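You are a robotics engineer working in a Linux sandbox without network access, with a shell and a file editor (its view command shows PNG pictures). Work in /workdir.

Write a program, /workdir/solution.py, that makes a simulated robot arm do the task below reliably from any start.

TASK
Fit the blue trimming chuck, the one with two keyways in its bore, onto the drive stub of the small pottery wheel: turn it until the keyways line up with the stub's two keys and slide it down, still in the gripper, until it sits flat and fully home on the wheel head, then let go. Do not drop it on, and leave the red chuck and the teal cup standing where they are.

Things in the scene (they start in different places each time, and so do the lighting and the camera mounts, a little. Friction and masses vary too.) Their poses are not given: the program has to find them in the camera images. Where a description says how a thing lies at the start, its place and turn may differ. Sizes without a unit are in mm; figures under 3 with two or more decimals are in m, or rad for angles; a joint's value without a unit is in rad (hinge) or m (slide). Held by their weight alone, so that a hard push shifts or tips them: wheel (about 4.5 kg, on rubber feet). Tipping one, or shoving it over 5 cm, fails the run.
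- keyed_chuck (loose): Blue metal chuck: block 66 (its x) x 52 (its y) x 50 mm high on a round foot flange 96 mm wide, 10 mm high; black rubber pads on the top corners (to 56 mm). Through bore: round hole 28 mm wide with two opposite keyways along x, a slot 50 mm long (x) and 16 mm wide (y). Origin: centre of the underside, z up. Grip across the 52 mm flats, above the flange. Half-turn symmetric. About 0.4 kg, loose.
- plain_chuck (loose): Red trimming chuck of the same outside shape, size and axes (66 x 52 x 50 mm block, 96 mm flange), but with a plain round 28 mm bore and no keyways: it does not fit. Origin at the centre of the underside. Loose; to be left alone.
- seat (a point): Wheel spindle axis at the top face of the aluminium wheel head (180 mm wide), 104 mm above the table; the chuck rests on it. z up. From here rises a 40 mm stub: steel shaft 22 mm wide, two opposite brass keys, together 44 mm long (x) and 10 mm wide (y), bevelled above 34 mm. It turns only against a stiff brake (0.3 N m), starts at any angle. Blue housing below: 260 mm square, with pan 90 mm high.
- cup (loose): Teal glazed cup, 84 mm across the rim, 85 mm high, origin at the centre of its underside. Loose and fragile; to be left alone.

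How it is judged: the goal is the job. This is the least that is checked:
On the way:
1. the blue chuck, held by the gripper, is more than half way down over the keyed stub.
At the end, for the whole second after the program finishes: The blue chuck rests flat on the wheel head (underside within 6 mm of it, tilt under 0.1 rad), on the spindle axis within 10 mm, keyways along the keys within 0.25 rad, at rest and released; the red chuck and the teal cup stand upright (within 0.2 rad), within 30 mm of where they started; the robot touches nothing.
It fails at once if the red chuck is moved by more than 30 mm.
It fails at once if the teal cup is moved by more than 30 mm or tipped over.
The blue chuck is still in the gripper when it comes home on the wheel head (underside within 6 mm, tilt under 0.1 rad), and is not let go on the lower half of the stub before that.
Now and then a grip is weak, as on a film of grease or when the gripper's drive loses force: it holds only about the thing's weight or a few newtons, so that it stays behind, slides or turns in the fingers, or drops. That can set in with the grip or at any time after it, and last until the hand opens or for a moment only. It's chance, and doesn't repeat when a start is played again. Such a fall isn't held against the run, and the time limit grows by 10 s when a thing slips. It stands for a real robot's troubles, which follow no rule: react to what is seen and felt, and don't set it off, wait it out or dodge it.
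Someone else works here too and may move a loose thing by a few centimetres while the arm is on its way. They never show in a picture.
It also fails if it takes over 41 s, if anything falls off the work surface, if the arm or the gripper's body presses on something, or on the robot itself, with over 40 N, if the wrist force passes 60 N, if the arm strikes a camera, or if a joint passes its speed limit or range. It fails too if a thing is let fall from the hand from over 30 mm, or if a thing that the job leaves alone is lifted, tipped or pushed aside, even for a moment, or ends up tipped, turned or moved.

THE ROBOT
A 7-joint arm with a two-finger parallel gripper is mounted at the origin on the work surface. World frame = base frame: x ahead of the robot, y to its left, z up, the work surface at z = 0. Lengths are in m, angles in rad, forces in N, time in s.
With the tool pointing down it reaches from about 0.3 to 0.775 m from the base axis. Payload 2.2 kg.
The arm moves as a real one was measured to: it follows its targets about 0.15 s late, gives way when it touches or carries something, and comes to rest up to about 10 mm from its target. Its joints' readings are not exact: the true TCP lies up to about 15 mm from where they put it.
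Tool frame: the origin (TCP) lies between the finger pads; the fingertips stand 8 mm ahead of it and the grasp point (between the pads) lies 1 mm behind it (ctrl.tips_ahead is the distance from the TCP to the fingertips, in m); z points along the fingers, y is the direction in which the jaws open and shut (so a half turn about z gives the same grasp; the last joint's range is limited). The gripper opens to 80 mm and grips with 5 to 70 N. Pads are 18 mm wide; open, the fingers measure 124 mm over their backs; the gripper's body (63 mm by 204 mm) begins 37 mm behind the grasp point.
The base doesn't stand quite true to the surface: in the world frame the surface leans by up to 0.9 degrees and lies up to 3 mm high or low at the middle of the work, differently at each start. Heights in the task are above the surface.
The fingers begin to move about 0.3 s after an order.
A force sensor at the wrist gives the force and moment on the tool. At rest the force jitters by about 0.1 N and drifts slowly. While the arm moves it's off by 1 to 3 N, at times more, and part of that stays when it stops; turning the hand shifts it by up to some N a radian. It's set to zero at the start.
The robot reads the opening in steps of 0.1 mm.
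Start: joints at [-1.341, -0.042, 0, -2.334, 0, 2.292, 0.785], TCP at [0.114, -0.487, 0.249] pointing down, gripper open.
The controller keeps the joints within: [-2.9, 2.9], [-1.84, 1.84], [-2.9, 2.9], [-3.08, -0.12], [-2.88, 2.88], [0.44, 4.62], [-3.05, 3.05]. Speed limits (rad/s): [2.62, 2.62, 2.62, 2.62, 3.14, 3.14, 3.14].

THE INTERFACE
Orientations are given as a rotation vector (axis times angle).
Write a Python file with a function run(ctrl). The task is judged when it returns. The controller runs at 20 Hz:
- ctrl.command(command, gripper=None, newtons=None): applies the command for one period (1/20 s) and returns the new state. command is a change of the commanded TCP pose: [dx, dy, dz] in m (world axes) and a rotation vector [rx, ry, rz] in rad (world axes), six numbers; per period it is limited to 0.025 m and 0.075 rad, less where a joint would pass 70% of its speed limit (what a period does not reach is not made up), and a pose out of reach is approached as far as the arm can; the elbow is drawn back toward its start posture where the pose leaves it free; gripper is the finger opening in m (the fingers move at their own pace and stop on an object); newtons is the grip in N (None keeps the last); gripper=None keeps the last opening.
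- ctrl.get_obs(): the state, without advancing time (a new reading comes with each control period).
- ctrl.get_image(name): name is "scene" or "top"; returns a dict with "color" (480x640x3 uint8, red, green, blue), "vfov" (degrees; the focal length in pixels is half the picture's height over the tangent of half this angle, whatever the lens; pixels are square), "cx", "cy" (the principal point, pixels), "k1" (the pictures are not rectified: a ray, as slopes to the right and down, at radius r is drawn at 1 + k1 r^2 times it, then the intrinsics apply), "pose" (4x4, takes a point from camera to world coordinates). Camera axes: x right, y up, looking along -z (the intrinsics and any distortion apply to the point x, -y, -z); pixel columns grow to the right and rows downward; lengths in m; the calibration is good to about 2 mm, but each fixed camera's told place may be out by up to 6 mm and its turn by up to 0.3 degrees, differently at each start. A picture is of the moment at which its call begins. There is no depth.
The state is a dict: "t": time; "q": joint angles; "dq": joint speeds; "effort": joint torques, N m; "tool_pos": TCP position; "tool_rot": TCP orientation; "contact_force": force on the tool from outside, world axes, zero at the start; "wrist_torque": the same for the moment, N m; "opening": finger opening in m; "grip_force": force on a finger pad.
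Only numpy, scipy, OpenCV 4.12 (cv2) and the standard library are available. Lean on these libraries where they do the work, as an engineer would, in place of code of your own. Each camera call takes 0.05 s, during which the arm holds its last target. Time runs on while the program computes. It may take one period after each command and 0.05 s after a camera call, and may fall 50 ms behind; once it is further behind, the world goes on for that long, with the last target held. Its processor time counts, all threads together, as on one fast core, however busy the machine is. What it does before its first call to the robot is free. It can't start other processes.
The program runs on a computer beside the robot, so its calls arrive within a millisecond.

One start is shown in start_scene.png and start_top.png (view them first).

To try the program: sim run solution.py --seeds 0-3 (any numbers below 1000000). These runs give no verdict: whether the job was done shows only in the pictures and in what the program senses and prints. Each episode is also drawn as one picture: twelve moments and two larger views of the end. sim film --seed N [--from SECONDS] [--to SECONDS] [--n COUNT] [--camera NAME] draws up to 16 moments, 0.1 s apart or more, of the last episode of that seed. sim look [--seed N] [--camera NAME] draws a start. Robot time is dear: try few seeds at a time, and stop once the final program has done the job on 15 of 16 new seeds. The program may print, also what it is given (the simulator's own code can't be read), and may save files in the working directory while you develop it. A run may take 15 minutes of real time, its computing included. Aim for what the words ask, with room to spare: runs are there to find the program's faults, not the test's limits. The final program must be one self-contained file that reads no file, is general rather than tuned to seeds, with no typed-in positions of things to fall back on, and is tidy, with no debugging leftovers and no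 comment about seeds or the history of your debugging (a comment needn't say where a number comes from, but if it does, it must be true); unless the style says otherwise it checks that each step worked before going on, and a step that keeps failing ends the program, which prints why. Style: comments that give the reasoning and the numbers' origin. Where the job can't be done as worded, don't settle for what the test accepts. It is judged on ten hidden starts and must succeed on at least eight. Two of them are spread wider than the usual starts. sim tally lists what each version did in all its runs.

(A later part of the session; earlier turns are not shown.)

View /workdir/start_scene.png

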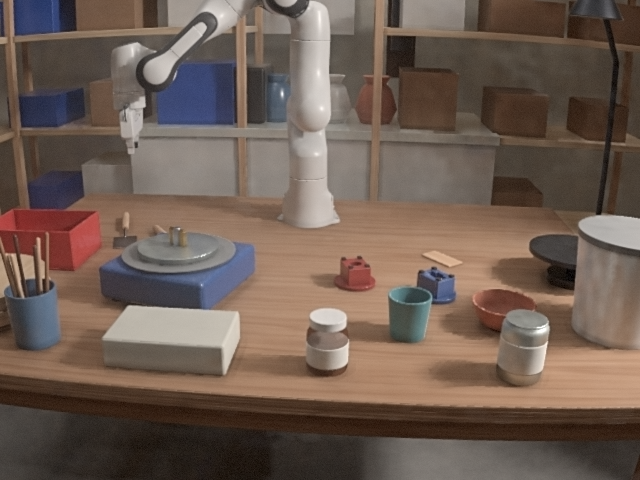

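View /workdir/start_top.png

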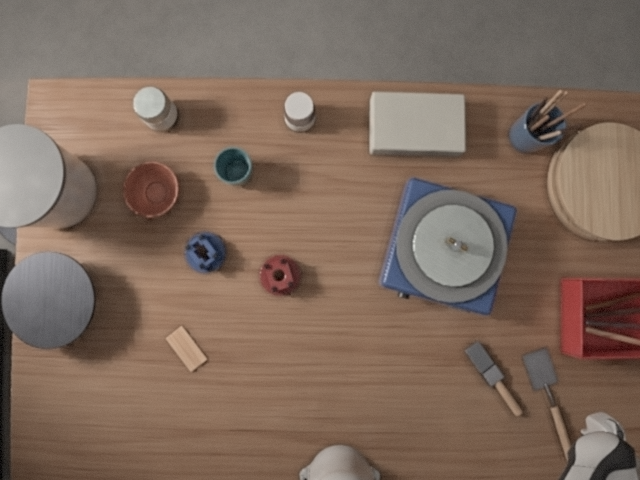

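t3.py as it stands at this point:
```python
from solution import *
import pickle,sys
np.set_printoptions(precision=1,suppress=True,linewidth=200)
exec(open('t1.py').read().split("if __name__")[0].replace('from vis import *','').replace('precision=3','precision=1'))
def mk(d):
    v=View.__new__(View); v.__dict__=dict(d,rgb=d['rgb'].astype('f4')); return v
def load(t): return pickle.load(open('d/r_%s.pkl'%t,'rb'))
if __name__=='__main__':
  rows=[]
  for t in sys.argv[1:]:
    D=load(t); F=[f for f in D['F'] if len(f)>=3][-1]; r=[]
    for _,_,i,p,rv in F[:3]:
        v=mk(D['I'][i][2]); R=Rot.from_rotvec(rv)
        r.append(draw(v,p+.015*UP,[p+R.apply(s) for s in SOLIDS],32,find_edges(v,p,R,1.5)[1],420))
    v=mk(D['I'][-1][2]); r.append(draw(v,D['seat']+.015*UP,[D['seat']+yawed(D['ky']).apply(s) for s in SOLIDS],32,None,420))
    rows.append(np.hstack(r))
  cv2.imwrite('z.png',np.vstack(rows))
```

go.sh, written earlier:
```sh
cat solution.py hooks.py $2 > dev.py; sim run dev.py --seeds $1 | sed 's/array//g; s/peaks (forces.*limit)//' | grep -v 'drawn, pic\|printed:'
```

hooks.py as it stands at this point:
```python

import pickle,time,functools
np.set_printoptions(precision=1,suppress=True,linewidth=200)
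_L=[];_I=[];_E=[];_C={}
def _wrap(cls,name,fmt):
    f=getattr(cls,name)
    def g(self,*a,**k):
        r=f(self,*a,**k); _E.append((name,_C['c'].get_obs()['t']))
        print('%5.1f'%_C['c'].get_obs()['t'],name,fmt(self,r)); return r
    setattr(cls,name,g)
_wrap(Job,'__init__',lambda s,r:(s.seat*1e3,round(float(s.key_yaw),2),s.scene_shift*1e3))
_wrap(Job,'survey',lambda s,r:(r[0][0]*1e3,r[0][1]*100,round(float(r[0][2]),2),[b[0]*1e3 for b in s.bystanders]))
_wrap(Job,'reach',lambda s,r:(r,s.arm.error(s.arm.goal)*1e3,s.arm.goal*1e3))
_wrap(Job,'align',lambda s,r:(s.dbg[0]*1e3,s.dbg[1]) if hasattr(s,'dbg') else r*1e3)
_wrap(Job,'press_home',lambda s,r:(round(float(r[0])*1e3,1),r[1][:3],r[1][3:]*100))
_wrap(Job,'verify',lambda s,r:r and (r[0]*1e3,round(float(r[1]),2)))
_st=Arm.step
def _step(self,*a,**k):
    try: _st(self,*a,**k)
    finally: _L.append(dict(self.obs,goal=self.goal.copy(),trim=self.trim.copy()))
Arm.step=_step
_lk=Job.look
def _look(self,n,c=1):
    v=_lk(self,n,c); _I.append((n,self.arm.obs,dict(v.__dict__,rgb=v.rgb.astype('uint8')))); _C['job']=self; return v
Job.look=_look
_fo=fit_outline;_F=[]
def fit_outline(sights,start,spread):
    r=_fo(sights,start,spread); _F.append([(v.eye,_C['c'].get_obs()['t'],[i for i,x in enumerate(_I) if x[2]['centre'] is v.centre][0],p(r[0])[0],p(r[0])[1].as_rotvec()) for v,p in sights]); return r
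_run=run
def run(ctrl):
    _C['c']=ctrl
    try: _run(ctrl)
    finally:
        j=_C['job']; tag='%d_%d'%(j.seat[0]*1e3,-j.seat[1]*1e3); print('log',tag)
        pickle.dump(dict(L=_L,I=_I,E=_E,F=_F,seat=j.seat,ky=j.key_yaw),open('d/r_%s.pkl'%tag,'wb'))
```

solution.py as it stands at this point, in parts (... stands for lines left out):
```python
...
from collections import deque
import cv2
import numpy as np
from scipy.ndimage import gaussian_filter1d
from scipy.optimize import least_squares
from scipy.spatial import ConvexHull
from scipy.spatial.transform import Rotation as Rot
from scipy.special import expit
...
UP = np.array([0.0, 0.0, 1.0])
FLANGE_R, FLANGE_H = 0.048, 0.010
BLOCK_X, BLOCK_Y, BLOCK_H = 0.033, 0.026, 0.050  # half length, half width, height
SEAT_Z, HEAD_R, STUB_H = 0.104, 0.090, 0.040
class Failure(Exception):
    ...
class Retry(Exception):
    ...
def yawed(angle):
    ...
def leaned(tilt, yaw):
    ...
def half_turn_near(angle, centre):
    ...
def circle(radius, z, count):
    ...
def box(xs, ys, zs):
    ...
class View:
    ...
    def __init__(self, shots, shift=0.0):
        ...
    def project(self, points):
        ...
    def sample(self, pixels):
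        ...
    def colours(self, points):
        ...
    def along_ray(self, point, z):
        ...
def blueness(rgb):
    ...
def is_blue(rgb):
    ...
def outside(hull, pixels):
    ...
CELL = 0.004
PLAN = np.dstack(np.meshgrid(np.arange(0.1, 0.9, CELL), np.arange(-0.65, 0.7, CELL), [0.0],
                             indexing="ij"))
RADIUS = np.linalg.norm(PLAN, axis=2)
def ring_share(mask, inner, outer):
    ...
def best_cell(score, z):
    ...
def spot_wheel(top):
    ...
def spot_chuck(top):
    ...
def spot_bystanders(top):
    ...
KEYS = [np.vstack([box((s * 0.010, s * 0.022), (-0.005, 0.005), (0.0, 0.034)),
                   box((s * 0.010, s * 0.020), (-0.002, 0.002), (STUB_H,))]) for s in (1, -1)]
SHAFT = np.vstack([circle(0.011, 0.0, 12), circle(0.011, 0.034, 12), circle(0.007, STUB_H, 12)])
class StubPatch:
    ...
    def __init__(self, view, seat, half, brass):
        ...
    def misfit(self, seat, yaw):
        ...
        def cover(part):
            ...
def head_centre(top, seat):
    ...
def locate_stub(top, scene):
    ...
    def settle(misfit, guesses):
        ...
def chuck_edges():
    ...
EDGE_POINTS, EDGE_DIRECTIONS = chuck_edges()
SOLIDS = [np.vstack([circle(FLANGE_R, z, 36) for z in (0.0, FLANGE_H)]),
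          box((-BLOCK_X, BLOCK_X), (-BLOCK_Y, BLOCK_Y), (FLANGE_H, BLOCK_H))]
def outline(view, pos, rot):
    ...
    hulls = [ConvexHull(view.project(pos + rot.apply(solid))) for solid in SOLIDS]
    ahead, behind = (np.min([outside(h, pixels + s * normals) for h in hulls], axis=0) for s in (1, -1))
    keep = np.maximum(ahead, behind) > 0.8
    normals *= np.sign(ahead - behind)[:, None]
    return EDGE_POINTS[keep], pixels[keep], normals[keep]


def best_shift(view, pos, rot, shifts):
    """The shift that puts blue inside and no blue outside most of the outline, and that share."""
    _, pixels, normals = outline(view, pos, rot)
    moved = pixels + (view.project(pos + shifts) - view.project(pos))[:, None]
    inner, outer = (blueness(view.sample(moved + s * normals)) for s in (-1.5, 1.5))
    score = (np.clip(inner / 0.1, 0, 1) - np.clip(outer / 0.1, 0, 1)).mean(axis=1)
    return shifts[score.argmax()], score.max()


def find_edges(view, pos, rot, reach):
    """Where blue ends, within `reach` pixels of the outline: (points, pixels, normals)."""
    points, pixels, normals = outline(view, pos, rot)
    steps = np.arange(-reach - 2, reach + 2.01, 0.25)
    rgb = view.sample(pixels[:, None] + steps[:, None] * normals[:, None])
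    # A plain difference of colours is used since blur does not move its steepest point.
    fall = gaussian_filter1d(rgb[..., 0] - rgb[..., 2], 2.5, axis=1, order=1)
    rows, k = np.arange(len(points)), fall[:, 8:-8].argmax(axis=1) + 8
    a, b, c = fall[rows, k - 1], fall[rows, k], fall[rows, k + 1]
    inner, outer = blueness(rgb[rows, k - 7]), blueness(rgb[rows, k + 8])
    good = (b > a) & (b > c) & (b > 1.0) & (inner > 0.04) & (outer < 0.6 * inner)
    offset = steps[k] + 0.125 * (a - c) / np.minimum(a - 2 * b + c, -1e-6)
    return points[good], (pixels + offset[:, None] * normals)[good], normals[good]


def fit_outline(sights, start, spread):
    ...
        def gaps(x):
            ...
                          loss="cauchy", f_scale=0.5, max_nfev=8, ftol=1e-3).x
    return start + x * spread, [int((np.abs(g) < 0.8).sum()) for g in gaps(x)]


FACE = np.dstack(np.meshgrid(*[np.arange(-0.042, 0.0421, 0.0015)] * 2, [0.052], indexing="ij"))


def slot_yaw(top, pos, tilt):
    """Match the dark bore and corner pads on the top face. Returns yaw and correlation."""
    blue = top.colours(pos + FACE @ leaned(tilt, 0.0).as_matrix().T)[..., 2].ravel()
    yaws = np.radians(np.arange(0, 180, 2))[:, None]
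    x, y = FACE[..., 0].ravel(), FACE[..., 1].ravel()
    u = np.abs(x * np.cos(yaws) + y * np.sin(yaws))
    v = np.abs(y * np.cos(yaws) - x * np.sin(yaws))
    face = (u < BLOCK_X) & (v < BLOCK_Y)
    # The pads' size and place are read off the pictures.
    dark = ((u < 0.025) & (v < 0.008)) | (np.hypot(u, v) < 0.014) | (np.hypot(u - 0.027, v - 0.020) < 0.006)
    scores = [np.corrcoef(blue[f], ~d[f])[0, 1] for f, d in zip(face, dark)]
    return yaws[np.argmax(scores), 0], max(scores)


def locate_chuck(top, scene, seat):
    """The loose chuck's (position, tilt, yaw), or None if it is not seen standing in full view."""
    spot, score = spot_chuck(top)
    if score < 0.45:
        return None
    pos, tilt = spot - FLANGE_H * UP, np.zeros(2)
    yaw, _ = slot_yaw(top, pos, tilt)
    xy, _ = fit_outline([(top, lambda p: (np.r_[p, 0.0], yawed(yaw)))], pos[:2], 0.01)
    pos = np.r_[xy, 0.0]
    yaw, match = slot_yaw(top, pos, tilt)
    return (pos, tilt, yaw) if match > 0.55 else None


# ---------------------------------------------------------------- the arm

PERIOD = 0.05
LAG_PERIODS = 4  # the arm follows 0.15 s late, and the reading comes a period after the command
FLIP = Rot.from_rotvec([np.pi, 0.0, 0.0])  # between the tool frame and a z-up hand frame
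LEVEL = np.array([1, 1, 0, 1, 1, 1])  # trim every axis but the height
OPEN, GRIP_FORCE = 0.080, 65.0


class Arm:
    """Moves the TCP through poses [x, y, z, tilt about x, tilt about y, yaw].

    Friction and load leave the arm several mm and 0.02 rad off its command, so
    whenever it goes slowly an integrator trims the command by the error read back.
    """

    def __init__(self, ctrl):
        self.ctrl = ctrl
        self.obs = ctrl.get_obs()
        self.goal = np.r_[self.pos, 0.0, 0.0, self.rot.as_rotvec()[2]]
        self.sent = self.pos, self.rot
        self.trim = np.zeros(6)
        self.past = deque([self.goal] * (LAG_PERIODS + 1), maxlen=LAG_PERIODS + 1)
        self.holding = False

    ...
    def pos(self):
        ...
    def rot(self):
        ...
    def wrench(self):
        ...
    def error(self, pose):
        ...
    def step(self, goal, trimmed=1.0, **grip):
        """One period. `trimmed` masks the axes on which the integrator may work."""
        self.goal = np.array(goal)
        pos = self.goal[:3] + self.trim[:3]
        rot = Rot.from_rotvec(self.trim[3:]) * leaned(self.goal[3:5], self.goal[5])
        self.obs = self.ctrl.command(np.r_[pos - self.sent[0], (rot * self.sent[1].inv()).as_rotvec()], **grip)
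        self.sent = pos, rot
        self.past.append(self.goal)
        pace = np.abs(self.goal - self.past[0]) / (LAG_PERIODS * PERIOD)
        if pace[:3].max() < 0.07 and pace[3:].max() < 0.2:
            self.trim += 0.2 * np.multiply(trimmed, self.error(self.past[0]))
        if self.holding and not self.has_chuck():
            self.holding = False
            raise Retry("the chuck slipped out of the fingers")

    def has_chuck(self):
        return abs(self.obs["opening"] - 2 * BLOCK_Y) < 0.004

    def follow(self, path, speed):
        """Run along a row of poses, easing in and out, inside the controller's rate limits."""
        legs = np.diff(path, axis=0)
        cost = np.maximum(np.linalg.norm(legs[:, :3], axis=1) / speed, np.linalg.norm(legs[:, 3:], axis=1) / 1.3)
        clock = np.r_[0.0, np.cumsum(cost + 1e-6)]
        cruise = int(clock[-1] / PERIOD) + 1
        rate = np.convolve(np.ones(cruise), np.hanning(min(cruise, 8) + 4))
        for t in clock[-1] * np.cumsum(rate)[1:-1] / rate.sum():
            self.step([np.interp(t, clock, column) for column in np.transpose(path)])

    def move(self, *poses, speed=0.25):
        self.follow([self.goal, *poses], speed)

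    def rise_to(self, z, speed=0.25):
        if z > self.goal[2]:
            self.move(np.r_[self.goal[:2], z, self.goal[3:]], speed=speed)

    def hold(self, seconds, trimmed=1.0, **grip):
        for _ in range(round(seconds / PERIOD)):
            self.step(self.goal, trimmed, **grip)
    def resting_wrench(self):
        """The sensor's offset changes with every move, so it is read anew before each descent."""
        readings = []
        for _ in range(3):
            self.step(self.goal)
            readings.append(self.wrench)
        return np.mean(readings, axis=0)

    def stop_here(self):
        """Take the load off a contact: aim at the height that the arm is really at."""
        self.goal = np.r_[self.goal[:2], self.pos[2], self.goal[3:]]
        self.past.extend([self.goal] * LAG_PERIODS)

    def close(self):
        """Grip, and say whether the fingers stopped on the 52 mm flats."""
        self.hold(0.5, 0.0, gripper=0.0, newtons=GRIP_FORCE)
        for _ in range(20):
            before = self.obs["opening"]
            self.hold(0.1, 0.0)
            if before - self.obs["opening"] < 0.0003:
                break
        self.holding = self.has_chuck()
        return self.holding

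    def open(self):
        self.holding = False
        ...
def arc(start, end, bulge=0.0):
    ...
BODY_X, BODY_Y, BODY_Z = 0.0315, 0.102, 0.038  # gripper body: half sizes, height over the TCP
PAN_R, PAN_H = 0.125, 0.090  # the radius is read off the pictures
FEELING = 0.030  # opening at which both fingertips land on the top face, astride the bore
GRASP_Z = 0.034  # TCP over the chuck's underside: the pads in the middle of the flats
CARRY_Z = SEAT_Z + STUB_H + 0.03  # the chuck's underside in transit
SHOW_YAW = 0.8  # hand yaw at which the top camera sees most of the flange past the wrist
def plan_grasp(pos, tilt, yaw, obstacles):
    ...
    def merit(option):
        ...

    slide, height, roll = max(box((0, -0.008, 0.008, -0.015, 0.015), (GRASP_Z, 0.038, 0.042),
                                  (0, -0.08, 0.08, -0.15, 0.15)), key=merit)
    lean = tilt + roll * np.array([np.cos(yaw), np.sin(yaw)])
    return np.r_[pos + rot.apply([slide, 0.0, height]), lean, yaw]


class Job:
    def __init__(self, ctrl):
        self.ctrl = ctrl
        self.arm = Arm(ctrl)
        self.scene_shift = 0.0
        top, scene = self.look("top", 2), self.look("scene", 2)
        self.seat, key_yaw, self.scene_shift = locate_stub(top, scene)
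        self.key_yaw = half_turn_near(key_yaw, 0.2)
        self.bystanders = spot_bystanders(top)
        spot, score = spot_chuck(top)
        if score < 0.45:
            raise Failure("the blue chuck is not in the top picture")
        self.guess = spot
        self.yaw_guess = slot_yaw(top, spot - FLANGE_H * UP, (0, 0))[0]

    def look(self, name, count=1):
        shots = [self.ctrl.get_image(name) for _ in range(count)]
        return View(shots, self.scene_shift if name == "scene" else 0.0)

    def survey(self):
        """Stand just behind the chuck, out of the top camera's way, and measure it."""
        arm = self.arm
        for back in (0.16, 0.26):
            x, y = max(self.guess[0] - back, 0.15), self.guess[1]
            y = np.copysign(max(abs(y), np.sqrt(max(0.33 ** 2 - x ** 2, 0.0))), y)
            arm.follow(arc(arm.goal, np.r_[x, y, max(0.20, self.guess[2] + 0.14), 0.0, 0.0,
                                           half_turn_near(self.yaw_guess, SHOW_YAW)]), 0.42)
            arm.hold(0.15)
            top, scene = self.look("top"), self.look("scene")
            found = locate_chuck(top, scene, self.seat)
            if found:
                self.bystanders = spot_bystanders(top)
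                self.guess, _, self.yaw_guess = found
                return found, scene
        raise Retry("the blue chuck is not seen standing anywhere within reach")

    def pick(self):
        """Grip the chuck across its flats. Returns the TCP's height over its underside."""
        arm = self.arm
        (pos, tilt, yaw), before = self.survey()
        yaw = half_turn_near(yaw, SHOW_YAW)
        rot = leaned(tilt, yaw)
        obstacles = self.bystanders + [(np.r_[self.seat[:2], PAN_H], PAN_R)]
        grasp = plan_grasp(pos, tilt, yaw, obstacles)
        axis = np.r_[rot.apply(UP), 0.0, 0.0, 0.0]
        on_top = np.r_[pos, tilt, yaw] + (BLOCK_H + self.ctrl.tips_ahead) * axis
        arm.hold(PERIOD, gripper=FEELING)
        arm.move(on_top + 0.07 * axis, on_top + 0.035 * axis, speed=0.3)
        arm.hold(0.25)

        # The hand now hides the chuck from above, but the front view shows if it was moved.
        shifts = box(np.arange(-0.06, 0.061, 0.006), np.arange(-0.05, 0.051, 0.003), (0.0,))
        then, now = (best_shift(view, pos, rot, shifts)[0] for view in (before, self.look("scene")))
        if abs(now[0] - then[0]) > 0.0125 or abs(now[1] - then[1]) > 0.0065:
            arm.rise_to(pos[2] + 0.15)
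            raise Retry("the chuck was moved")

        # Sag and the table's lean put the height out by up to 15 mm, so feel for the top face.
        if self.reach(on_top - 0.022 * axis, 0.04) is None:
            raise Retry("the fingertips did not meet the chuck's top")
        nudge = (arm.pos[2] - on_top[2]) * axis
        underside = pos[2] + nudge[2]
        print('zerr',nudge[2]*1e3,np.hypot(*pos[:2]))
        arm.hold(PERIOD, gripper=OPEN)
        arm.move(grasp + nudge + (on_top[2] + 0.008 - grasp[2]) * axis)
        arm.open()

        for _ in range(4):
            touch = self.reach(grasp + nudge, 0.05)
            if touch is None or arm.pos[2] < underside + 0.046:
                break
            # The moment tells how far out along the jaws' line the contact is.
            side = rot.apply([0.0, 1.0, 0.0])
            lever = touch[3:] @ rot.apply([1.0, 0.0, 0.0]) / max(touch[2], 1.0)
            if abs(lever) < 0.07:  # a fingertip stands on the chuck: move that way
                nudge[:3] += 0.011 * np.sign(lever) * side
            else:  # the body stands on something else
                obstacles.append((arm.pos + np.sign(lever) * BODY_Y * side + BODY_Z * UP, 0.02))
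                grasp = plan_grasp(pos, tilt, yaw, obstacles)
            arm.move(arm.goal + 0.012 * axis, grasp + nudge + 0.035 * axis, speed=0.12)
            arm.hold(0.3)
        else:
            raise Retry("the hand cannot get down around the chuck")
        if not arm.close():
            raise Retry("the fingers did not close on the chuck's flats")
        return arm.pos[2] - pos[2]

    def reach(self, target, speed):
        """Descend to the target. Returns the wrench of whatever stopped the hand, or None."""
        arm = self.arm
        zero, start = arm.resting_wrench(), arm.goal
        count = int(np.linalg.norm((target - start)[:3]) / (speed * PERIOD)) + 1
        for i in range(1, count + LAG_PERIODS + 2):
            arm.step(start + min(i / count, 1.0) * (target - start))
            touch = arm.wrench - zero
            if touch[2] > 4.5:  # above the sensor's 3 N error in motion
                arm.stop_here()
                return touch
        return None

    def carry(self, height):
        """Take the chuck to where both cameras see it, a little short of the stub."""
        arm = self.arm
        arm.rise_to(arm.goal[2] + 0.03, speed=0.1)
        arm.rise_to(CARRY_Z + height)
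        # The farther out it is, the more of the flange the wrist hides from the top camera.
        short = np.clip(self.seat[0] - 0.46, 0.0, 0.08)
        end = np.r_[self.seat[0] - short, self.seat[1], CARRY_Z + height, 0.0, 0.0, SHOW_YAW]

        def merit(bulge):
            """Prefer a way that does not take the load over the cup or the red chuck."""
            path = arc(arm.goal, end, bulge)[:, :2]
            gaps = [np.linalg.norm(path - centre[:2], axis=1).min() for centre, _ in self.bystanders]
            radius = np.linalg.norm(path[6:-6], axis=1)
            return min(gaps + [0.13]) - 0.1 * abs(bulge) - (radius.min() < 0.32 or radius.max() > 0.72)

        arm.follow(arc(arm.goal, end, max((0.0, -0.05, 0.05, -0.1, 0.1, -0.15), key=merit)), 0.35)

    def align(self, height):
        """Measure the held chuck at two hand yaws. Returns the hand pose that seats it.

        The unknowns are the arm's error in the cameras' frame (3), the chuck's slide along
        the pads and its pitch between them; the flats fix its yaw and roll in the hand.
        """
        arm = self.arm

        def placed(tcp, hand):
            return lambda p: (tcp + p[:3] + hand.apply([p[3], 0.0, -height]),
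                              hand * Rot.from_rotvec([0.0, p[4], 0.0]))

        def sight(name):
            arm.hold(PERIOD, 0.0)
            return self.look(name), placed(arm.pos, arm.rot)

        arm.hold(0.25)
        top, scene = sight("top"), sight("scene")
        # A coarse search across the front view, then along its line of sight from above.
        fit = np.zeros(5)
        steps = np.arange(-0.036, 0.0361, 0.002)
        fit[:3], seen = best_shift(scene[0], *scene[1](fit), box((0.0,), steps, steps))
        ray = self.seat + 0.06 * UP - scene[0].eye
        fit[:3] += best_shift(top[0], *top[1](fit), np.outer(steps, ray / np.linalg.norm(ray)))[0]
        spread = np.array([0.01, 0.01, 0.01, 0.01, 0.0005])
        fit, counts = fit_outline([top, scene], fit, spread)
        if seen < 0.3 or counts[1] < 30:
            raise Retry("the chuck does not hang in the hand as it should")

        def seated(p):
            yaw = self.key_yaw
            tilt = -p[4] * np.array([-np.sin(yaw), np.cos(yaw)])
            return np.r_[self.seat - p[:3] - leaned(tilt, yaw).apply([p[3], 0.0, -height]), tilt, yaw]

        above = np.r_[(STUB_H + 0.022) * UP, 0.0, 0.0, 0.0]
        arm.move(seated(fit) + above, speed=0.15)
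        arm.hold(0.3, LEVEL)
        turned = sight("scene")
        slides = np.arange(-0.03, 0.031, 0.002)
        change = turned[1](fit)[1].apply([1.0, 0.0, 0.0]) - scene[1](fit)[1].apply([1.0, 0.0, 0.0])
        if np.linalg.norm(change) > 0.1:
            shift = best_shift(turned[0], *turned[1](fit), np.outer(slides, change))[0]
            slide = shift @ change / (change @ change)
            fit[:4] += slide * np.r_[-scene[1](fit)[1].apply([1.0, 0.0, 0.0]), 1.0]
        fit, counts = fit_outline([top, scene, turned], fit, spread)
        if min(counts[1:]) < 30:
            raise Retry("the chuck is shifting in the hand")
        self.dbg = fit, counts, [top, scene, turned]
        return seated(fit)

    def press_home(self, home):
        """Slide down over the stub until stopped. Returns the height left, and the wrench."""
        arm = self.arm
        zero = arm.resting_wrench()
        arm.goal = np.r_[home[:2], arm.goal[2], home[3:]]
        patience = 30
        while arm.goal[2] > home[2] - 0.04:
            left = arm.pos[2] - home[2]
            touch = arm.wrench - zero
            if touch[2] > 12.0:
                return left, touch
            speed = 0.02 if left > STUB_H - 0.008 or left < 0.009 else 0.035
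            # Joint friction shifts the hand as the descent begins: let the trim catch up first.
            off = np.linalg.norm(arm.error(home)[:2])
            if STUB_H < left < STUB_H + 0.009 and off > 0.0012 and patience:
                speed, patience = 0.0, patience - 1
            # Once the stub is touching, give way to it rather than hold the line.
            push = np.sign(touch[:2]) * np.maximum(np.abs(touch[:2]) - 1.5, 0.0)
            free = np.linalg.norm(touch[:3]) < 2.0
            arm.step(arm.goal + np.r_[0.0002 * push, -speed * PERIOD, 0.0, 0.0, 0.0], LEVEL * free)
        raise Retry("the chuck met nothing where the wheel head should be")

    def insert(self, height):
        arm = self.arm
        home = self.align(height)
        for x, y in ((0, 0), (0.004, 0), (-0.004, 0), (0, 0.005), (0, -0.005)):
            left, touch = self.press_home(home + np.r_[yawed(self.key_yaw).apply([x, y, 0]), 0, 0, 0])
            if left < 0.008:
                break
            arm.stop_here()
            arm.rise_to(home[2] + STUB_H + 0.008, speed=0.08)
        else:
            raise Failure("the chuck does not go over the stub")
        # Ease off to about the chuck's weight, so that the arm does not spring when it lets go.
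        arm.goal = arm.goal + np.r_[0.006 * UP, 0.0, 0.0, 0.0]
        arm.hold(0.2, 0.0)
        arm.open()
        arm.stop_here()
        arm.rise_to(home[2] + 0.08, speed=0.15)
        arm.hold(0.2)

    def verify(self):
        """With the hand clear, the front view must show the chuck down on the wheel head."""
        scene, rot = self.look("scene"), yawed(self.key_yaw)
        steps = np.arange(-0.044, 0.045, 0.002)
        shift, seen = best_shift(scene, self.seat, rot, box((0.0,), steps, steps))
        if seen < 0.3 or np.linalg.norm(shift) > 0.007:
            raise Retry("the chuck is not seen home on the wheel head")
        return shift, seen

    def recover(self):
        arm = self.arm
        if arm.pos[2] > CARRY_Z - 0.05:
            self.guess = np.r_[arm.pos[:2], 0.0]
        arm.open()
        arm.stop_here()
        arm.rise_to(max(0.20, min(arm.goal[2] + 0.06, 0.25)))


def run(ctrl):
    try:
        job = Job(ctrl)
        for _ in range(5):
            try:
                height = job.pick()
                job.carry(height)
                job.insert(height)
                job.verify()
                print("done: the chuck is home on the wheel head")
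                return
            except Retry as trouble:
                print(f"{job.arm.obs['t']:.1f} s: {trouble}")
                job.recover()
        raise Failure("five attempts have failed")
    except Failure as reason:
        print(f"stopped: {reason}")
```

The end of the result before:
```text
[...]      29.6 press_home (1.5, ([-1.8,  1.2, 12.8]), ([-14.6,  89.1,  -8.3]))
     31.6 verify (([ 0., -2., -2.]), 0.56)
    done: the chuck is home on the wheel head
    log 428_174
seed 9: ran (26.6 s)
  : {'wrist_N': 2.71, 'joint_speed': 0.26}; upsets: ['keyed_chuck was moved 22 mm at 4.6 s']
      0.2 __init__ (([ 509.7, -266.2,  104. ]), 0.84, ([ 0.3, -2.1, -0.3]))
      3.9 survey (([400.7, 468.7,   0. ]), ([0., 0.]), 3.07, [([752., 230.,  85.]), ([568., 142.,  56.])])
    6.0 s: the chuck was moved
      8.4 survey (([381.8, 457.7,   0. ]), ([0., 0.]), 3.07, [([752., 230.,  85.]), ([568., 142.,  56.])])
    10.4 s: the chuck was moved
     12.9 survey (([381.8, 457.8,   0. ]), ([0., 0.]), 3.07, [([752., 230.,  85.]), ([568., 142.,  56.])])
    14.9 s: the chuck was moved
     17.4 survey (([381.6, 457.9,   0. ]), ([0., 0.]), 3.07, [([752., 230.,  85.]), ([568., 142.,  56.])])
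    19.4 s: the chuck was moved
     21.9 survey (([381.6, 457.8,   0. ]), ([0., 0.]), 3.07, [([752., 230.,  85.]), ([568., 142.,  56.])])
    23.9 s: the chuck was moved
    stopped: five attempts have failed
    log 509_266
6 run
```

```bash
cd /workdir; cat > t5.py <<'E'
from t3 import *
D=load('509_266'); pos=np.array([.3818,.4577,0]); R=yawed(3.07)
S=[mk(i[2]) for i in D['I'] if i[0]=='scene'][3:7]
shifts = box(np.arange(-0.06, 0.061, 0.006), np.arange(-0.05, 0.051, 0.003), (0.0,))
r=[]
for v in S:
    s,q=best_shift(v,pos,R,shifts); print(s*1e3,q); r.append(draw(v,pos,[pos+s+R.apply(x) for x in SOLIDS],70,None,480))
cv2.imwrite('z.png',np.hstack(r))
E
python3 t5.py
```

View /workdir/z.png

```text
[-12.  -5.   0.] 0.5493075
[-6.  4.  0.] 0.53213054
[-12.  -5.   0.] 0.5477707
[-6.  4.  0.] 0.53715074
```

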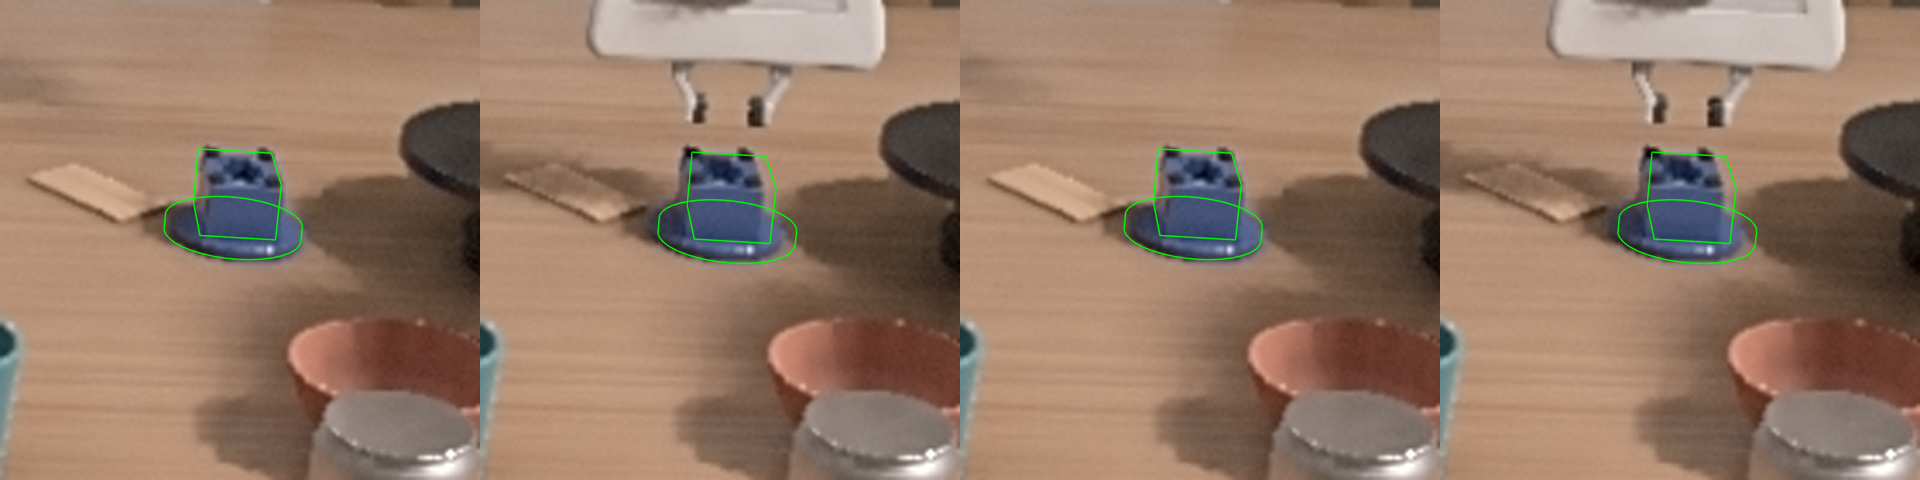

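```bash
cd /workdir; cat > t6.py <<'E'
from t3 import *
import glob
def drift(before,after,pos):
    u,v=np.round(before.project(pos+0.025*UP)).astype(int)
    a,b=(cv2.getRectSubPix(np.clip(blueness(w.rgb),-0.1,0.2),size,(int(u),int(v))) for w,size in((before,(53,37)),(after,(101,57))))
    s=cv2.matchTemplate(b,a,cv2.TM_CCOEFF_NORMED); s=cv2.resize(s,None,fx=5,fy=5,interpolation=cv2.INTER_CUBIC)
    _,m,_,p=cv2.minMaxLoc(s); return (np.array(p)-2)/5-[24,10],m
for f in sorted(glob.glob('d/r_*')):
    D=load(f[4:-4]); I=D['I']
    for F in D['F']:
        if len(F)==1:
            _,_,i,p,rv=F[0]; b,n=mk(I[i+1][2]),mk(I[i+2][2]); d,m=drift(b,n,p); print(f,d,'%.2f'%m)
for f in sorted(glob.glob('d/r_*')):
    D=load(f[4:-4]); T=[e[1] for e in D['E'] if e[0]=='press_home']
    if len(T)<2: continue
    L=[l for l in D['L'] if T[0]+1<l['t']<T[1]-3.5]
    F=np.array([l['contact_force'] for l in L]);M=np.array([l['wrist_torque'] for l in L]);F-=F.mean(0);M-=M.mean(0)
    print(f,(M[:,0]@F[:,1]-M[:,1]@F[:,0])/(F[:,:2]**2).sum())
E
python3 t6.py
```

```text
d/r_397_322.pkl [0.  0.2] 1.00
d/r_428_174.pkl [4.4 1.2] 0.91
d/r_428_174.pkl [-0.2  0.2] 0.99
d/r_475_169.pkl [-0.2  0.2] 1.00
d/r_476_233.pkl [0.2 0.2] 1.00
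d/r_509_266.pkl [-5.8 -2.8] 0.98
d/r_509_266.pkl [-0.2  0. ] 1.00
d/r_509_266.pkl [-0.2  0. ] 1.00
d/r_509_266.pkl [-0.2  0. ] 1.00
d/r_509_266.pkl [-0.2  0. ] 1.00
d/r_519_191.pkl [-2.8  2.6] 0.88
d/r_519_191.pkl [-0.2  0. ] 0.98
d/r_526_190.pkl [-0.2 -0.2] 1.00
d/r_537_286.pkl [0.2 0.2] 1.00
d/r_546_73.pkl [0.2 0.2] 0.99
d/r_568_284.pkl [0.2 0. ] 1.00
d/r_428_174.pkl 0.23500286942630902
d/r_475_169.pkl 0.2295761569175688
d/r_476_233.pkl 0.2150651125140055
d/r_537_286.pkl 0.23105969846237573
d/r_546_73.pkl 0.23051240593775726
```

```bash
cd /workdir; python3 - <<'E'
s=open('solution.py').read()
def rep(a,b):
    global s
    assert s.count(a)==1,(s.count(a),a); s=s.replace(a,b)
def between(a,b,new):
    global s
    i=s.index(a); j=s.index(b,i) if b else len(s); s=s[:i]+new+s[j:]
between('def best_shift','def find_edges','''def best_shift(view, pos, rot, shifts):
    """The shift at which blueness falls most across the outline, and its mean fall."""
    _, pixels, normals = outline(view, pos, rot)
    moved = pixels + (view.project(pos + shifts) - view.project(pos))[:, None]
    inner, outer = (blueness(view.sample(moved + s * normals)) for s in (-1.5, 1.5))
    # Grey against wood is a fall too, so the blue part of the scale counts three times.
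    score = (inner - outer + 2 * (np.maximum(inner, 0) - np.maximum(outer, 0))).mean(axis=1)
    return shifts[score.argmax()], score.max()


''')
between('def locate_chuck','# ---------------------------------------------------------------- the arm','''def chuck_on_wheel(top, scene, spot):
    """A chuck that has slipped onto the wheel may lie at any height and lean on the stub."""
    near = box(np.arange(-0.02, 0.021, 0.004), np.arange(-0.02, 0.021, 0.004), (0.0,))
    tilts = np.vstack([circle(lean, 0.0, count) for lean, count in ((0.0, 1), (0.3, 6), (0.6, 8))])
    guesses = []
    for tilt in tilts[:, :2]:
        pos, rot = top.along_ray(spot, SEAT_Z + 0.01), leaned(tilt, 0.0)
        pos = pos + best_shift(top, pos, rot, near)[0]
        yaw, match = slot_yaw(top, pos, tilt, 10)
        rises = np.array([top.along_ray(pos, z) - pos for z in np.arange(0.0, 0.16, 0.003)])
        rise, seen = best_shift(scene, pos, leaned(tilt, yaw), rises)
        guesses.append((match + 2 * seen, np.r_[pos + rise, tilt, yaw]))
    fits = []
    for _, start in sorted(guesses, key=lambda guess: -guess[0])[:3]:
        sights = [(view, lambda p: (p[:3], leaned(p[3:5], p[5]))) for view in (top, scene)]
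        fits.append(fit_outline(sights, start, np.array([0.01, 0.01, 0.01, 0.2, 0.2, 0.1])))
    best = max(fits, key=lambda fit: sum(fit[1]))[0]
    # A lean this small is within the fit's error, and the pads forgive it.
    return best[:3], best[3:5] * (np.linalg.norm(best[3:5]) > 0.1)


def locate_chuck(top, scene, seat):
    """The loose chuck's (position, tilt, yaw), or None if its top face is not in view."""
    spot, score = spot_chuck(top)
    if score < 0.4:
        return None
    if np.linalg.norm((top.along_ray(spot, SEAT_Z) - seat)[:2]) < 0.15:
        pos, tilt = chuck_on_wheel(top, scene, spot)
    else:
        pos, tilt = spot - FLANGE_H * UP, np.zeros(2)
        rot = yawed(slot_yaw(top, pos, tilt, 6)[0])
        pos[:2], _ = fit_outline([(top, lambda p: (np.r_[p, 0.0], rot))], pos[:2], 0.01)
    yaw, match = slot_yaw(top, pos, tilt, 2)
    return (pos, tilt, yaw) if match > 0.5 else None  # a clear view scores about 0.8


def has_moved(before, after, pos):
    """Whether the blue thing at `pos` has shifted by a pixel between two pictures."""
    centre = tuple(np.round(before.project(pos + 0.025 * UP)))
    patch, area = (cv2.getRectSubPix(np.clip(blueness(view.rgb), -0.1, 0.2), size, centre)
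                   for view, size in ((before, (53, 37)), (after, (101, 57))))
    _, match, _, corner = cv2.minMaxLoc(cv2.matchTemplate(area, patch, cv2.TM_CCOEFF_NORMED))
    return corner != (24, 10) or match < 0.85


''')
rep("def slot_yaw(top, pos, tilt):","def slot_yaw(top, pos, tilt, degrees):")
rep("np.arange(0, 180, 2)","np.arange(0, 180, degrees)")
rep("(0, 0))[0]\n","(0, 0), 6)[0]\n")
rep("def follow(self, path, speed):","def follow(self, path, speed, trimmed=1.0):")
rep("for column in np.transpose(path)])","for column in np.transpose(path)], trimmed)")
rep('''speed=0.25):
        self.follow([self.goal, *poses], speed)''','''speed=0.25, trimmed=1.0):
        self.follow([self.goal, *poses], speed, trimmed)''')
rep("self.goal[3:]], speed=speed)","self.goal[3:]], speed=speed, trimmed=0.0)")
rep('''        for _ in range(3):
            self.step(self.goal)
            readings.append(self.wrench)
        return np.mean(readings, axis=0)
''','''        for _ in range(3):
            self.step(self.goal, 0.0)
            readings.append(self.wrench)
        return np.mean(readings, axis=0)

    def contact_point(self, wrench, depth):
        """Where, in the hand's x and y, a wrench acts if it acts `depth` below the TCP."""
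        force, moment = self.rot.inv().apply(wrench.reshape(2, 3))
        lever = SENSOR_TO_TCP + depth
        return np.array([-moment[1] - lever * force[0], moment[0] - lever * force[1]]) / max(force[2], 1.0)

    def reach(self, target, speed):
        """Descend to the target. Returns the wrench of whatever stopped the hand, or None."""
        zero, start = self.resting_wrench(), self.goal
        count = int(np.linalg.norm((target - start)[:3]) / (speed * PERIOD)) + 1
        for i in range(1, count + LAG_PERIODS + 3):
            self.step(start + min(i / count, 1.0) * (target - start), LEVEL)
            if (self.wrench - zero)[2] > 4.0:  # above the sensor's 3 N error in motion
                touch = self.resting_wrench() - zero
                if touch[2] > 2.5:
                    return touch
        return None
''')
between("    def stop_here","    def close(self)",'''    def back_off(self, distance):
        """Straight back along the fingers, keeping the trim that suits the next descent."""
        self.move(self.goal + offset(distance * self.rot.apply(UP)), speed=0.12, trimmed=0.0)

''')
rep("OPEN, GRIP_FORCE =","SENSOR_TO_TCP = 0.205  # measured: moment over force when pushing sideways on the stub\nOPEN, GRIP_FORCE =")
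rep("class Arm:",'''def offset(shift):
    """A change of pose that only shifts."""
    return np.r_[shift, 0.0, 0.0, 0.0]


class Arm:''')
between("class Job:",None,'''class Job:
    def __init__(self, ctrl):
        self.ctrl = ctrl
        self.arm = Arm(ctrl)
        self.scene_shift = 0.0
        top, scene = self.look("top", 2), self.look("scene", 2)
        self.seat, key_yaw, self.scene_shift = locate_stub(top, scene)
        # Within a quarter turn of 0.2, a slide in the fingers shows sideways in the front view.
        self.key_yaw = half_turn_near(key_yaw, 0.2)
        self.bystanders = spot_bystanders(top)
        spot, score = spot_chuck(top)
        if score < 0.4:
            raise Failure("the blue chuck is not in the top picture")
        self.guess = spot - FLANGE_H * UP
        self.yaw_guess = slot_yaw(top, self.guess, (0, 0), 6)[0]
        self.parking = None  # the hand's pose when it last gripped the chuck on the table

    def look(self, name, count=1):
        shots = [self.ctrl.get_image(name) for _ in range(count)]
        return View(shots, self.scene_shift if name == "scene" else 0.0)

    def survey(self):
        """Stand just behind the chuck, out of the top camera's way, and measure it."""
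        arm = self.arm
        for back in (0.17, 0.32):
            x, y = max(self.guess[0] - back, 0.1), self.guess[1]
            y = np.copysign(max(abs(y), np.sqrt(max(0.33 ** 2 - x ** 2, 0.0))), y)  # within reach
            z = max(0.19, self.guess[2] + 0.13)
            yaw = half_turn_near(self.yaw_guess, SHOW_YAW)
            arm.follow(arc(arm.goal, np.r_[x, y, z, 0.0, 0.0, yaw]), 0.42)
            arm.hold(0.15)
            top, scene = self.look("top"), self.look("scene")
            found = locate_chuck(top, scene, self.seat)
            if found:
                self.bystanders = spot_bystanders(top)
                self.guess, _, self.yaw_guess = found
                return found, scene
        raise Failure("the blue chuck is not seen standing anywhere within reach")

    def pick(self):
        """Grip the chuck across its flats. Returns the TCP's height over its underside."""
        arm = self.arm
        (pos, tilt, yaw), before = self.survey()
        yaw = half_turn_near(yaw, SHOW_YAW)
        rot = leaned(tilt, yaw)
        axis = offset(rot.apply(UP))
        obstacles = self.bystanders + [(np.r_[self.seat[:2], PAN_H], PAN_R)]
        grasp = plan_grasp(pos, tilt, yaw, obstacles)
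        on_top = np.r_[pos, tilt, yaw] + (BLOCK_H + self.ctrl.tips_ahead) * axis
        arm.hold(PERIOD, gripper=FEELING)
        arm.move(on_top + 0.075 * axis, on_top + 0.04 * axis, speed=0.3)
        arm.hold(0.2)
        # The hand now hides the chuck from above, but the front view shows if it was moved.
        if has_moved(before, self.look("scene"), pos):
            raise Retry("the chuck was moved")

        # The arm's sag and the table's lean put the height out, so feel for the top face.
        if arm.reach(on_top - 0.025 * axis, 0.04) is None:
            raise Retry("the fingertips did not meet the chuck's top")
        level = arm.pos  # the fingertips are level with the top face here
        nudge = (level - on_top[:3]) @ axis[:3] * axis
        # Aiming off by the present height error keeps it out of the rest of the descent.
        nudge += (grasp - arm.goal) * 0.0
        arm.hold(PERIOD, 0.0, gripper=OPEN)
        arm.move(on_top + nudge + 0.012 * axis, trimmed=0.0)
        arm.open()

        def height():
            return BLOCK_H + self.ctrl.tips_ahead + (arm.pos - level) @ axis[:3]

        for _ in range(4):
            arm.move(grasp + nudge + 0.033 * axis, speed=0.1, trimmed=LEVEL)
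            touch = arm.reach(grasp + nudge, 0.05)
            if touch is None or height() < 0.046:  # the pads have 12 mm of the flats or more
                break
            y = arm.contact_point(touch, 0.0)[1]
            side = np.sign(y) * rot.apply([0.0, 1.0, 0.0])
            if abs(y) < 0.07:  # a fingertip stands on the chuck, which so lies more to that side
                nudge += offset(0.011 * side)
            else:  # the end of the body stands on something else
                obstacles.append((arm.pos + BODY_Y * side + (BODY_Z - nudge[2]) * UP, 0.02))
                grasp = plan_grasp(pos, tilt, yaw, obstacles)
            arm.back_off(0.018)
        else:
            raise Retry("the hand cannot get down around the chuck")
        if not arm.close():
            raise Retry("the fingers did not close on the chuck's flats")
        if pos[2] == 0.0:
            self.parking = np.r_[arm.pos, 0.0, 0.0, yaw]
        arm.rot_at_grip = None
        return height()

    def carry(self, end):
        """Lift the chuck straight out and swing it to a pose at the carrying height."""
        arm = self.arm
        arm.back_off(0.02)
        arm.rise_to(end[2])

        def merit(bulge):
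            """Prefer a way that does not take the load over the cup or the red chuck."""
            path = arc(arm.goal, end, bulge)[:, :2]
            gaps = [np.linalg.norm(path - centre[:2], axis=1).min() for centre, _ in self.bystanders]
            radius = np.linalg.norm(path[6:-6], axis=1)
            return min(gaps + [0.13]) - 0.1 * abs(bulge) - (radius.min() < 0.32 or radius.max() > 0.72)

        arm.follow(arc(arm.goal, end, max((0.0, -0.05, 0.05, -0.1, 0.1, -0.15), key=merit)), 0.35)

    def show_pose(self, height):
        """Short of the stub, since the farther out, the more of the flange the wrist hides."""
        short = np.clip(self.seat[0] - 0.46, 0.0, 0.08)
        return np.r_[self.seat[0] - short, self.seat[1], CARRY_Z + height, 0.0, 0.0, SHOW_YAW]

    def align(self, height):
        """Measure the held chuck at two hand yaws. Returns the hand pose that seats it.

        The unknowns are the arm's error in the cameras' frame (3), the chuck's slide along
        the pads and its pitch between them; the flats fix its yaw and roll in the hand.
        """
        arm = self.arm

        def sight(name):
            arm.hold(PERIOD, 0.0)
            tcp, hand = arm.pos, arm.rot
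            return self.look(name), lambda p: (tcp + p[:3] + hand.apply([p[3], 0.0, -height]),
                                               hand * Rot.from_rotvec([0.0, p[4], 0.0]))

        def refine(sights, start):
            """Pitch is measured to about 0.05 rad only, so it is believed only beyond 0.1."""
            fit, counts = fit_outline(sights, start, np.array([0.01, 0.01, 0.01, 0.01, 0.1]))
            if abs(fit[4]) < 0.1:
                fit, counts = fit_outline(sights, fit * [1, 1, 1, 1, 0], np.array([0.01] * 4 + [0.0]))
            self.dbg = fit, counts
            # A good front view has 35 to 50 points on the outline.
            if min(counts[1:]) < 22 or abs(fit[4]) > 0.3:
                raise Retry("the chuck has shifted too far in the fingers")
            return fit

        def seated(p):
            yaw = self.key_yaw
            tilt = -p[4] * np.array([-np.sin(yaw), np.cos(yaw)])
            return np.r_[self.seat - p[:3] - leaned(tilt, yaw).apply([p[3], 0.0, -height]), tilt, yaw]

        arm.hold(0.3)
        top, front = sight("top"), sight("scene")
        # A coarse search across the front view, then along its line of sight from above.
        steps = np.arange(-0.036, 0.0361, 0.002)
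        ray = self.seat + 0.06 * UP - front[0].eye
        fit = np.zeros(5)
        fit[:3] += best_shift(front[0], *front[1](fit), box((0.0,), steps, steps))[0]
        fit[:3] += best_shift(top[0], *top[1](fit), np.outer(steps, ray / np.linalg.norm(ray)))[0]
        fit = refine([top, front], fit)

        arm.move(seated(fit) + offset((STUB_H + 0.022) * UP), speed=0.15)
        arm.hold(0.3, LEVEL)
        turned = sight("scene")
        # A slide along the pads looked like arm error so far; the turn tells them apart.
        first, second = (yawed(yaw).apply([1.0, 0.0, 0.0]) for yaw in (SHOW_YAW, self.key_yaw))
        change = second - first
        if abs(change[1]) > 0.15:
            shift = best_shift(turned[0], *turned[1](fit), np.outer(steps / 1.5, change))[0]
            fit[:4] += shift @ change / (change @ change) * np.r_[-first, 1.0]
        self.slide = fit[3]
        return seated(refine([top, front, turned], fit))

    def press_home(self, home):
        """Slide down over the stub until stopped by 12 N. Returns that wrench."""
        arm = self.arm
        zero = arm.resting_wrench()
        arm.goal = np.r_[home[:2], arm.goal[2], home[3:]]
        patience = 30
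        while arm.goal[2] > home[2] - 0.05:
            left = arm.pos[2] - home[2]
            touch = arm.wrench - zero
            if touch[2] > 12.0:
                return zero, touch
            speed = 0.02 if left > STUB_H - 0.008 or left < 0.009 else 0.035
            # Joint friction shifts the hand as the descent begins: let the trim catch up first.
            off = np.linalg.norm(arm.error(home)[:2])
            if STUB_H + 0.003 < left < STUB_H + 0.012 and off > 0.0012 and patience:
                speed, patience = 0.0, patience - 1
            # Once the stub is touching, give way to it (0.2 mm a period per N) rather than hold the line.
            push = np.sign(touch[:2]) * np.maximum(np.abs(touch[:2]) - 1.5, 0.0)
            free = np.linalg.norm(touch[:3]) < 2.0
            arm.step(arm.goal + offset(np.r_[0.0002 * push, -speed * PERIOD]), LEVEL * free)
        raise Retry("the chuck met nothing where the wheel head should be")

    def gap(self):
        """How far the front view shows the chuck from its seat: (sideways, up)."""
        shifts = box((0.0,), np.arange(-0.03, 0.031, 0.002), np.arange(-0.01, 0.06, 0.002))
        shift, seen = best_shift(self.look("scene"), self.seat, yawed(self.key_yaw), shifts)
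        self.dbg2 = shift*1e3, seen
        return shift[1:] if seen > 0.06 else np.full(2, np.inf)

    def insert(self, height):
        arm = self.arm
        home = self.align(height)
        for _ in range(4):
            zero, touch = self.press_home(home)
            left, seen = arm.pos[2] - home[2], self.gap()[1]
            if seen < 0.007:
                break
            arm.rise_to(home[2] + STUB_H + 0.016 + max(left - seen, 0.0), speed=0.1)
            if abs(left - seen) > 0.009:  # it has slid in the fingers, so measure it anew
                arm.move(self.show_pose(height + max(left - seen, 0.0)), speed=0.15)
                home = self.align(height)
            else:  # it stands on the stub: shift the bore towards the point of contact
                point = arm.contact_point(touch, height) - [self.slide, 0.0]
                way = [0.0, np.sign(point[1])] if abs(point[1]) > 0.006 else [np.sign(point[0]), 0.0]
                print('point',point*1e3,way)
                home = home + offset(0.004 * yawed(self.key_yaw).apply([*way, 0.0]))
        else:
            raise Retry("the chuck does not go over the stub")
        self.let_go(zero)
        arm.rise_to(home[2] + 0.08, speed=0.15)
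        arm.hold(0.2)
        if np.abs(self.gap()).max() > 0.007:
            self.guess = self.seat
            raise Retry("the chuck is not seen home on the wheel head")

    def let_go(self, zero):
        """Ease off until the chuck is just supported, so that the arm does not spring on opening."""
        arm = self.arm
        for _ in range(12):
            if (arm.wrench - zero)[2] < 8.0:  # falls to about its weight as the arm catches up
                break
            arm.step(arm.goal + offset(0.001 * UP), 0.0)
        arm.open()

    def recover(self):
        """Get the hand empty and clear, setting the chuck down on the table if it is still held."""
        arm = self.arm
        if arm.holding:
            try:
                self.carry(np.r_[self.parking[:2], CARRY_Z + GRASP_Z, self.parking[3:]])
                arm.move(self.parking + offset(0.035 * UP))
                arm.hold(0.2)
                if arm.reach(self.parking - offset(0.025 * UP), 0.04) is None:
                    raise Failure("the table is not felt under the chuck")
                self.guess = np.r_[self.parking[:2], 0.0]
            except Retry as trouble:
                print(trouble)
        if arm.lost_at is not None:
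            on_wheel = np.linalg.norm((arm.lost_at - self.seat)[:2]) < 0.15
            self.guess, arm.lost_at = np.r_[arm.lost_at[:2], SEAT_Z * on_wheel], None
        arm.open()
        arm.back_off(0.03)
        arm.rise_to(self.guess[2] + 0.14)


def run(ctrl):
    try:
        job = Job(ctrl)
        for _ in range(5):
            try:
                height = job.pick()
                job.carry(job.show_pose(height))
                job.insert(height)
                print("done: the chuck is home on the wheel head")
                return
            except Retry as trouble:
                print(f"{job.arm.obs['t']:.1f} s: {trouble}")
                job.recover()
        raise Failure("five attempts have failed")
    except Failure as reason:
        print(f"stopped: {reason}")
''')
rep('''        # Aiming off by the present height error keeps it out of the rest of the descent.
        nudge += (grasp - arm.goal) * 0.0
''','')
rep("        arm.rot_at_grip = None\n","")
rep("        self.holding = False\n\n    @property","        self.holding = False\n        self.lost_at = None\n\n    @property")
rep("            self.holding = False\n            raise Retry","            self.holding, self.lost_at = False, self.pos\n            raise Retry")
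open('solution.py','w').write(s)
h=open('hooks.py').read()
h=h.replace("_wrap(Job,'reach',lambda s,r:(r,s.arm.error(s.arm.goal)*1e3,s.arm.goal*1e3))","_wrap(Arm,'reach',lambda s,r:(r if r is None else (r[:3],s.contact_point(r,0)*1e3),s.error(s.goal)*1e3,s.pos*1e3))\n_wrap(Job,'pick',lambda s,r:round(float(r)*1e3,1))")
h=h.replace("(round(float(r[0])*1e3,1),r[1][:3],r[1][3:]*100)","(s.arm.pos*1e3,r[1][:3],s.arm.contact_point(r[1],.034)*1e3)")
h=h.replace("_wrap(Job,'verify',lambda s,r:r and (r[0]*1e3,round(float(r[1]),2)))","_wrap(Job,'gap',lambda s,r:(s.dbg2[0],round(float(s.dbg2[1]),2)))")
open('hooks.py','w').write(h)
E
sh go.sh 9-14
```

```text
seed 9: ran (27.15 s)
  : {'wrist_N': 10.94, 'joint_speed': 0.41}; upsets: ['keyed_chuck was moved 22 mm at 4.6 s']
      0.2 __init__ (([ 509.7, -266.2,  104. ]), 0.84, ([ 0.3, -2.1, -0.3]))
      3.9 survey (([400.8, 468.8,   0. ]), ([0., 0.]), 3.07, [([752., 230.,  85.]), ([568., 142.,  56.])])
    5.3 s: the chuck was moved
      8.2 survey (([381.7, 457.9,   0. ]), ([0., 0.]), 3.07, [([752., 230.,  85.]), ([568., 142.,  56.])])
     11.1 reach ((([-0.8, -1.2,  3.8]), ([ -2.9, -26.5])), ([ -0.4,  -0.5, -13.1,  -5.6,   1.6,  -1.1]), ([382.1, 458.3,  63.8]))
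     13.2 reach (None, ([-0.2,  0.1, -6.9,  7.7, -6. , -1.9]), ([381.9, 457.8,  46.7]))
     14.0 pick 41.3
     19.8 align (([ 1.5,  3.6, -6.4,  2.1,  0. ]), [19, 50, 45])
     23.4 press_home (([ 508.1, -271.6,  154.3]), ([-1.9,  1.5, 12.7]), ([-31.6,  -5. ]))
     23.4 gap (([0., 2., 0.]), 0.31)
     25.9 gap (([0., 0., 0.]), 0.32)
    done: the chuck is home on the wheel head
    log 509_266
seed 10: ran (21.65 s)
  : {'wrist_N': 12.23, 'joint_speed': 0.48}
      0.2 __init__ (([ 576.2, -250.5,  104. ]), -0.18, ([-1.4, -3.7,  4.2]))
      2.9 survey (([446.9, 168.3,   0. ]), ([0., 0.]), 2.97, [([720., 286.,  85.]), ([544., 370.,  56.])])
      5.8 reach ((([-2.6, -1. ,  8.5]), ([-13.2,  23.9])), ([ -3.1,  -0.8, -15.7,   1.3,   8.5,  -0.8]), ([449.9, 169.1,  66.4]))
      8.0 reach (None, ([-1. , -0.4, -8. ,  0.6, -6.7, -0.3]), ([447.8, 168.7,  50.4]))
      8.8 pick 41.9
     14.2 align (([-2. ,  6.3, -4.6,  5.1,  0. ]), [21, 49, 39])
     17.9 press_home (([ 574.2, -256.3,  153.4]), ([-1.4,  1.4, 12.2]), ([-14.8, -33.5]))
     17.9 gap (([0., 2., 0.]), 0.24)
     20.4 gap (([0., 0., 0.]), 0.28)
    done: the chuck is home on the wheel head
    log 576_250
seed 11: ran (23.15 s)
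  : {'wrist_N': 12.35, 'joint_speed': 0.48}
      0.2 __init__ (([ 383.3, -281.8,  104. ]), -1.34, ([-0. ,  6.4, -1.6]))
      3.0 survey (([463. , 237.9,   0. ]), ([0., 0.]), 2.65, [([712., 266.,  85.]), ([496., 378.,  56.])])
      6.2 reach ((([-3.1, -1.8,  9.5]), ([-6. , 15.3])), ([ -2.4,  -1.3, -14.5,  -3.7,   5.4,  -3.4]), ([465.3, 239.2,  59.4]))
      8.3 reach (None, ([ -0. ,   0.6,  -7.8,   5.2, -10.5,   2.5]), ([463. , 237.3,  43.2]))
      9.1 pick 42.3
     15.7 align (([-7.2,  4.7, -5.5, 10. ,  0. ]), [27, 48, 42])
     19.3 press_home (([ 389.1, -277.1,  149.7]), ([-1.8,  2.1, 12.2]), ([  6.6, -34.4]))
     19.4 gap (([ 0.,  2., -4.]), 0.33)
     21.9 gap (([ 0.,  2., -4.]), 0.36)
    done: the chuck is home on the wheel head
    log 383_281
seed 12: ran (28.05 s)
  : {'wrist_N': 12.85, 'joint_speed': 0.41}
      0.2 __init__ (([ 469.4, -221.5,  104. ]), -0.67, ([-4.4, -1.3, 10.9]))
      3.5 survey (([447.2, 357.8,   0. ]), ([0., 0.]), 0.56, [([736., 246.,  85.]), ([436., 202.,  56.])])
      6.5 reach ((([-1.9, -1.7,  5.8]), ([-1.9, -8.8])), ([ -0.6,  -0.7, -13.9,   6.5,  -5. ,   0.6]), ([447.8, 358.5,  62.7]))
      8.7 reach (None, ([-0.8, -0.5, -7.1, -2.9,  1.1,  0.2]), ([448.1, 358.4,  45.8]))
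      9.4 pick 41.7
     16.1 align (([-1. ,  7.1, -0.3,  1.1,  0. ]), [15, 38, 38])
     19.8 press_home (([ 470.9, -228.6,  154.8]), ([-3.3,  1.3, 13.5]), ([14.1, 41.4]))
     19.8 gap (([0., 0., 8.]), 0.18)
    point [ 6.8 38.9] [0.0, np.float64(1.0)]
     24.2 press_home (([ 472.2, -227.3,  155.2]), ([-4.5, -0.1, 12.7]), ([16.5, 52.1]))
     24.3 gap (([0., 0., 6.]), 0.18)
     26.8 gap (([ 0., -2.,  6.]), 0.2)
    done: the chuck is home on the wheel head
    log 469_221
seed 13: ran (21.1 s)
  : {'wrist_N': 11.46, 'joint_speed': 0.45}; upsets: ['keyed_chuck was moved 32 mm at 1.8 s']
      0.2 __init__ (([ 567.4, -248.1,  104. ]), 1.71, ([ 0.4, -1.2, -0.9]))
      2.5 survey (([487.9,  38.2,   0. ]), ([0., 0.]), 0.56, [([756., 258.,  85.]), ([540., 386.,  56.])])
      5.5 reach ((([-2.8,  0.2,  7. ]), ([  4.9, -30.5])), ([ -3. ,   0.1, -15.3,   3.2,   4.6,  -0.4]), ([490.9,  38.1,  64.1]))
      7.7 reach (None, ([-1. , -0.2, -8.3, -0.7, -9.7, -0.4]), ([488.9,  38.4,  48.4]))
      8.4 pick 42.4
     13.4 align (([-0.2,  5.4, -7.7, -0. ,  0. ]), [20, 47, 53])
     17.2 press_home (([ 568. , -253.7,  150.8]), ([-2.6,  1.2, 13. ]), ([ 1.6, 16.3]))
     17.3 gap (([ 0.,  2., -2.]), 0.3)
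     19.8 gap (([ 0.,  2., -4.]), 0.35)
    done: the chuck is home on the wheel head
    log 567_248
seed 14: ran (23.2 s)
  : {'wrist_N': 10.47, 'joint_speed': 0.26}
      0.2 __init__ (([ 489. , -300.5,  104. ]), 0.67, ([-2.1,  1.9,  4.7]))
      3.8 survey (([414.3, 449.5,   0. ]), ([0., 0.]), 1.54, [([684., 238.,  85.]), ([500., 214.,  56.])])
      6.8 reach ((([-1.6, -1. ,  5.1]), ([-27.4, -18.1])), ([ -1.1,  -1.5, -13.3,  -3.3,   3.3,  -1.8]), ([415.5, 451. ,  62.1]))
      8.9 reach (None, ([ 2.4,  0.6, -6.9,  7.1, -9.6,  0.7]), ([411.9, 448.8,  45. ]))
      9.8 pick 41.3
     15.7 align (([-5.7,  4.2, -4.5,  2.6,  0. ]), [16, 44, 38])
     19.4 press_home (([ 493.1, -306.5,  154.1]), ([-2.2,  1.4, 12.3]), ([-0.4, 21.1]))
     19.4 gap (([0., 2., 2.]), 0.25)
     21.9 gap (([0., 2., 2.]), 0.26)
    done: the chuck is home on the wheel head
    log 488_300
6 run
```

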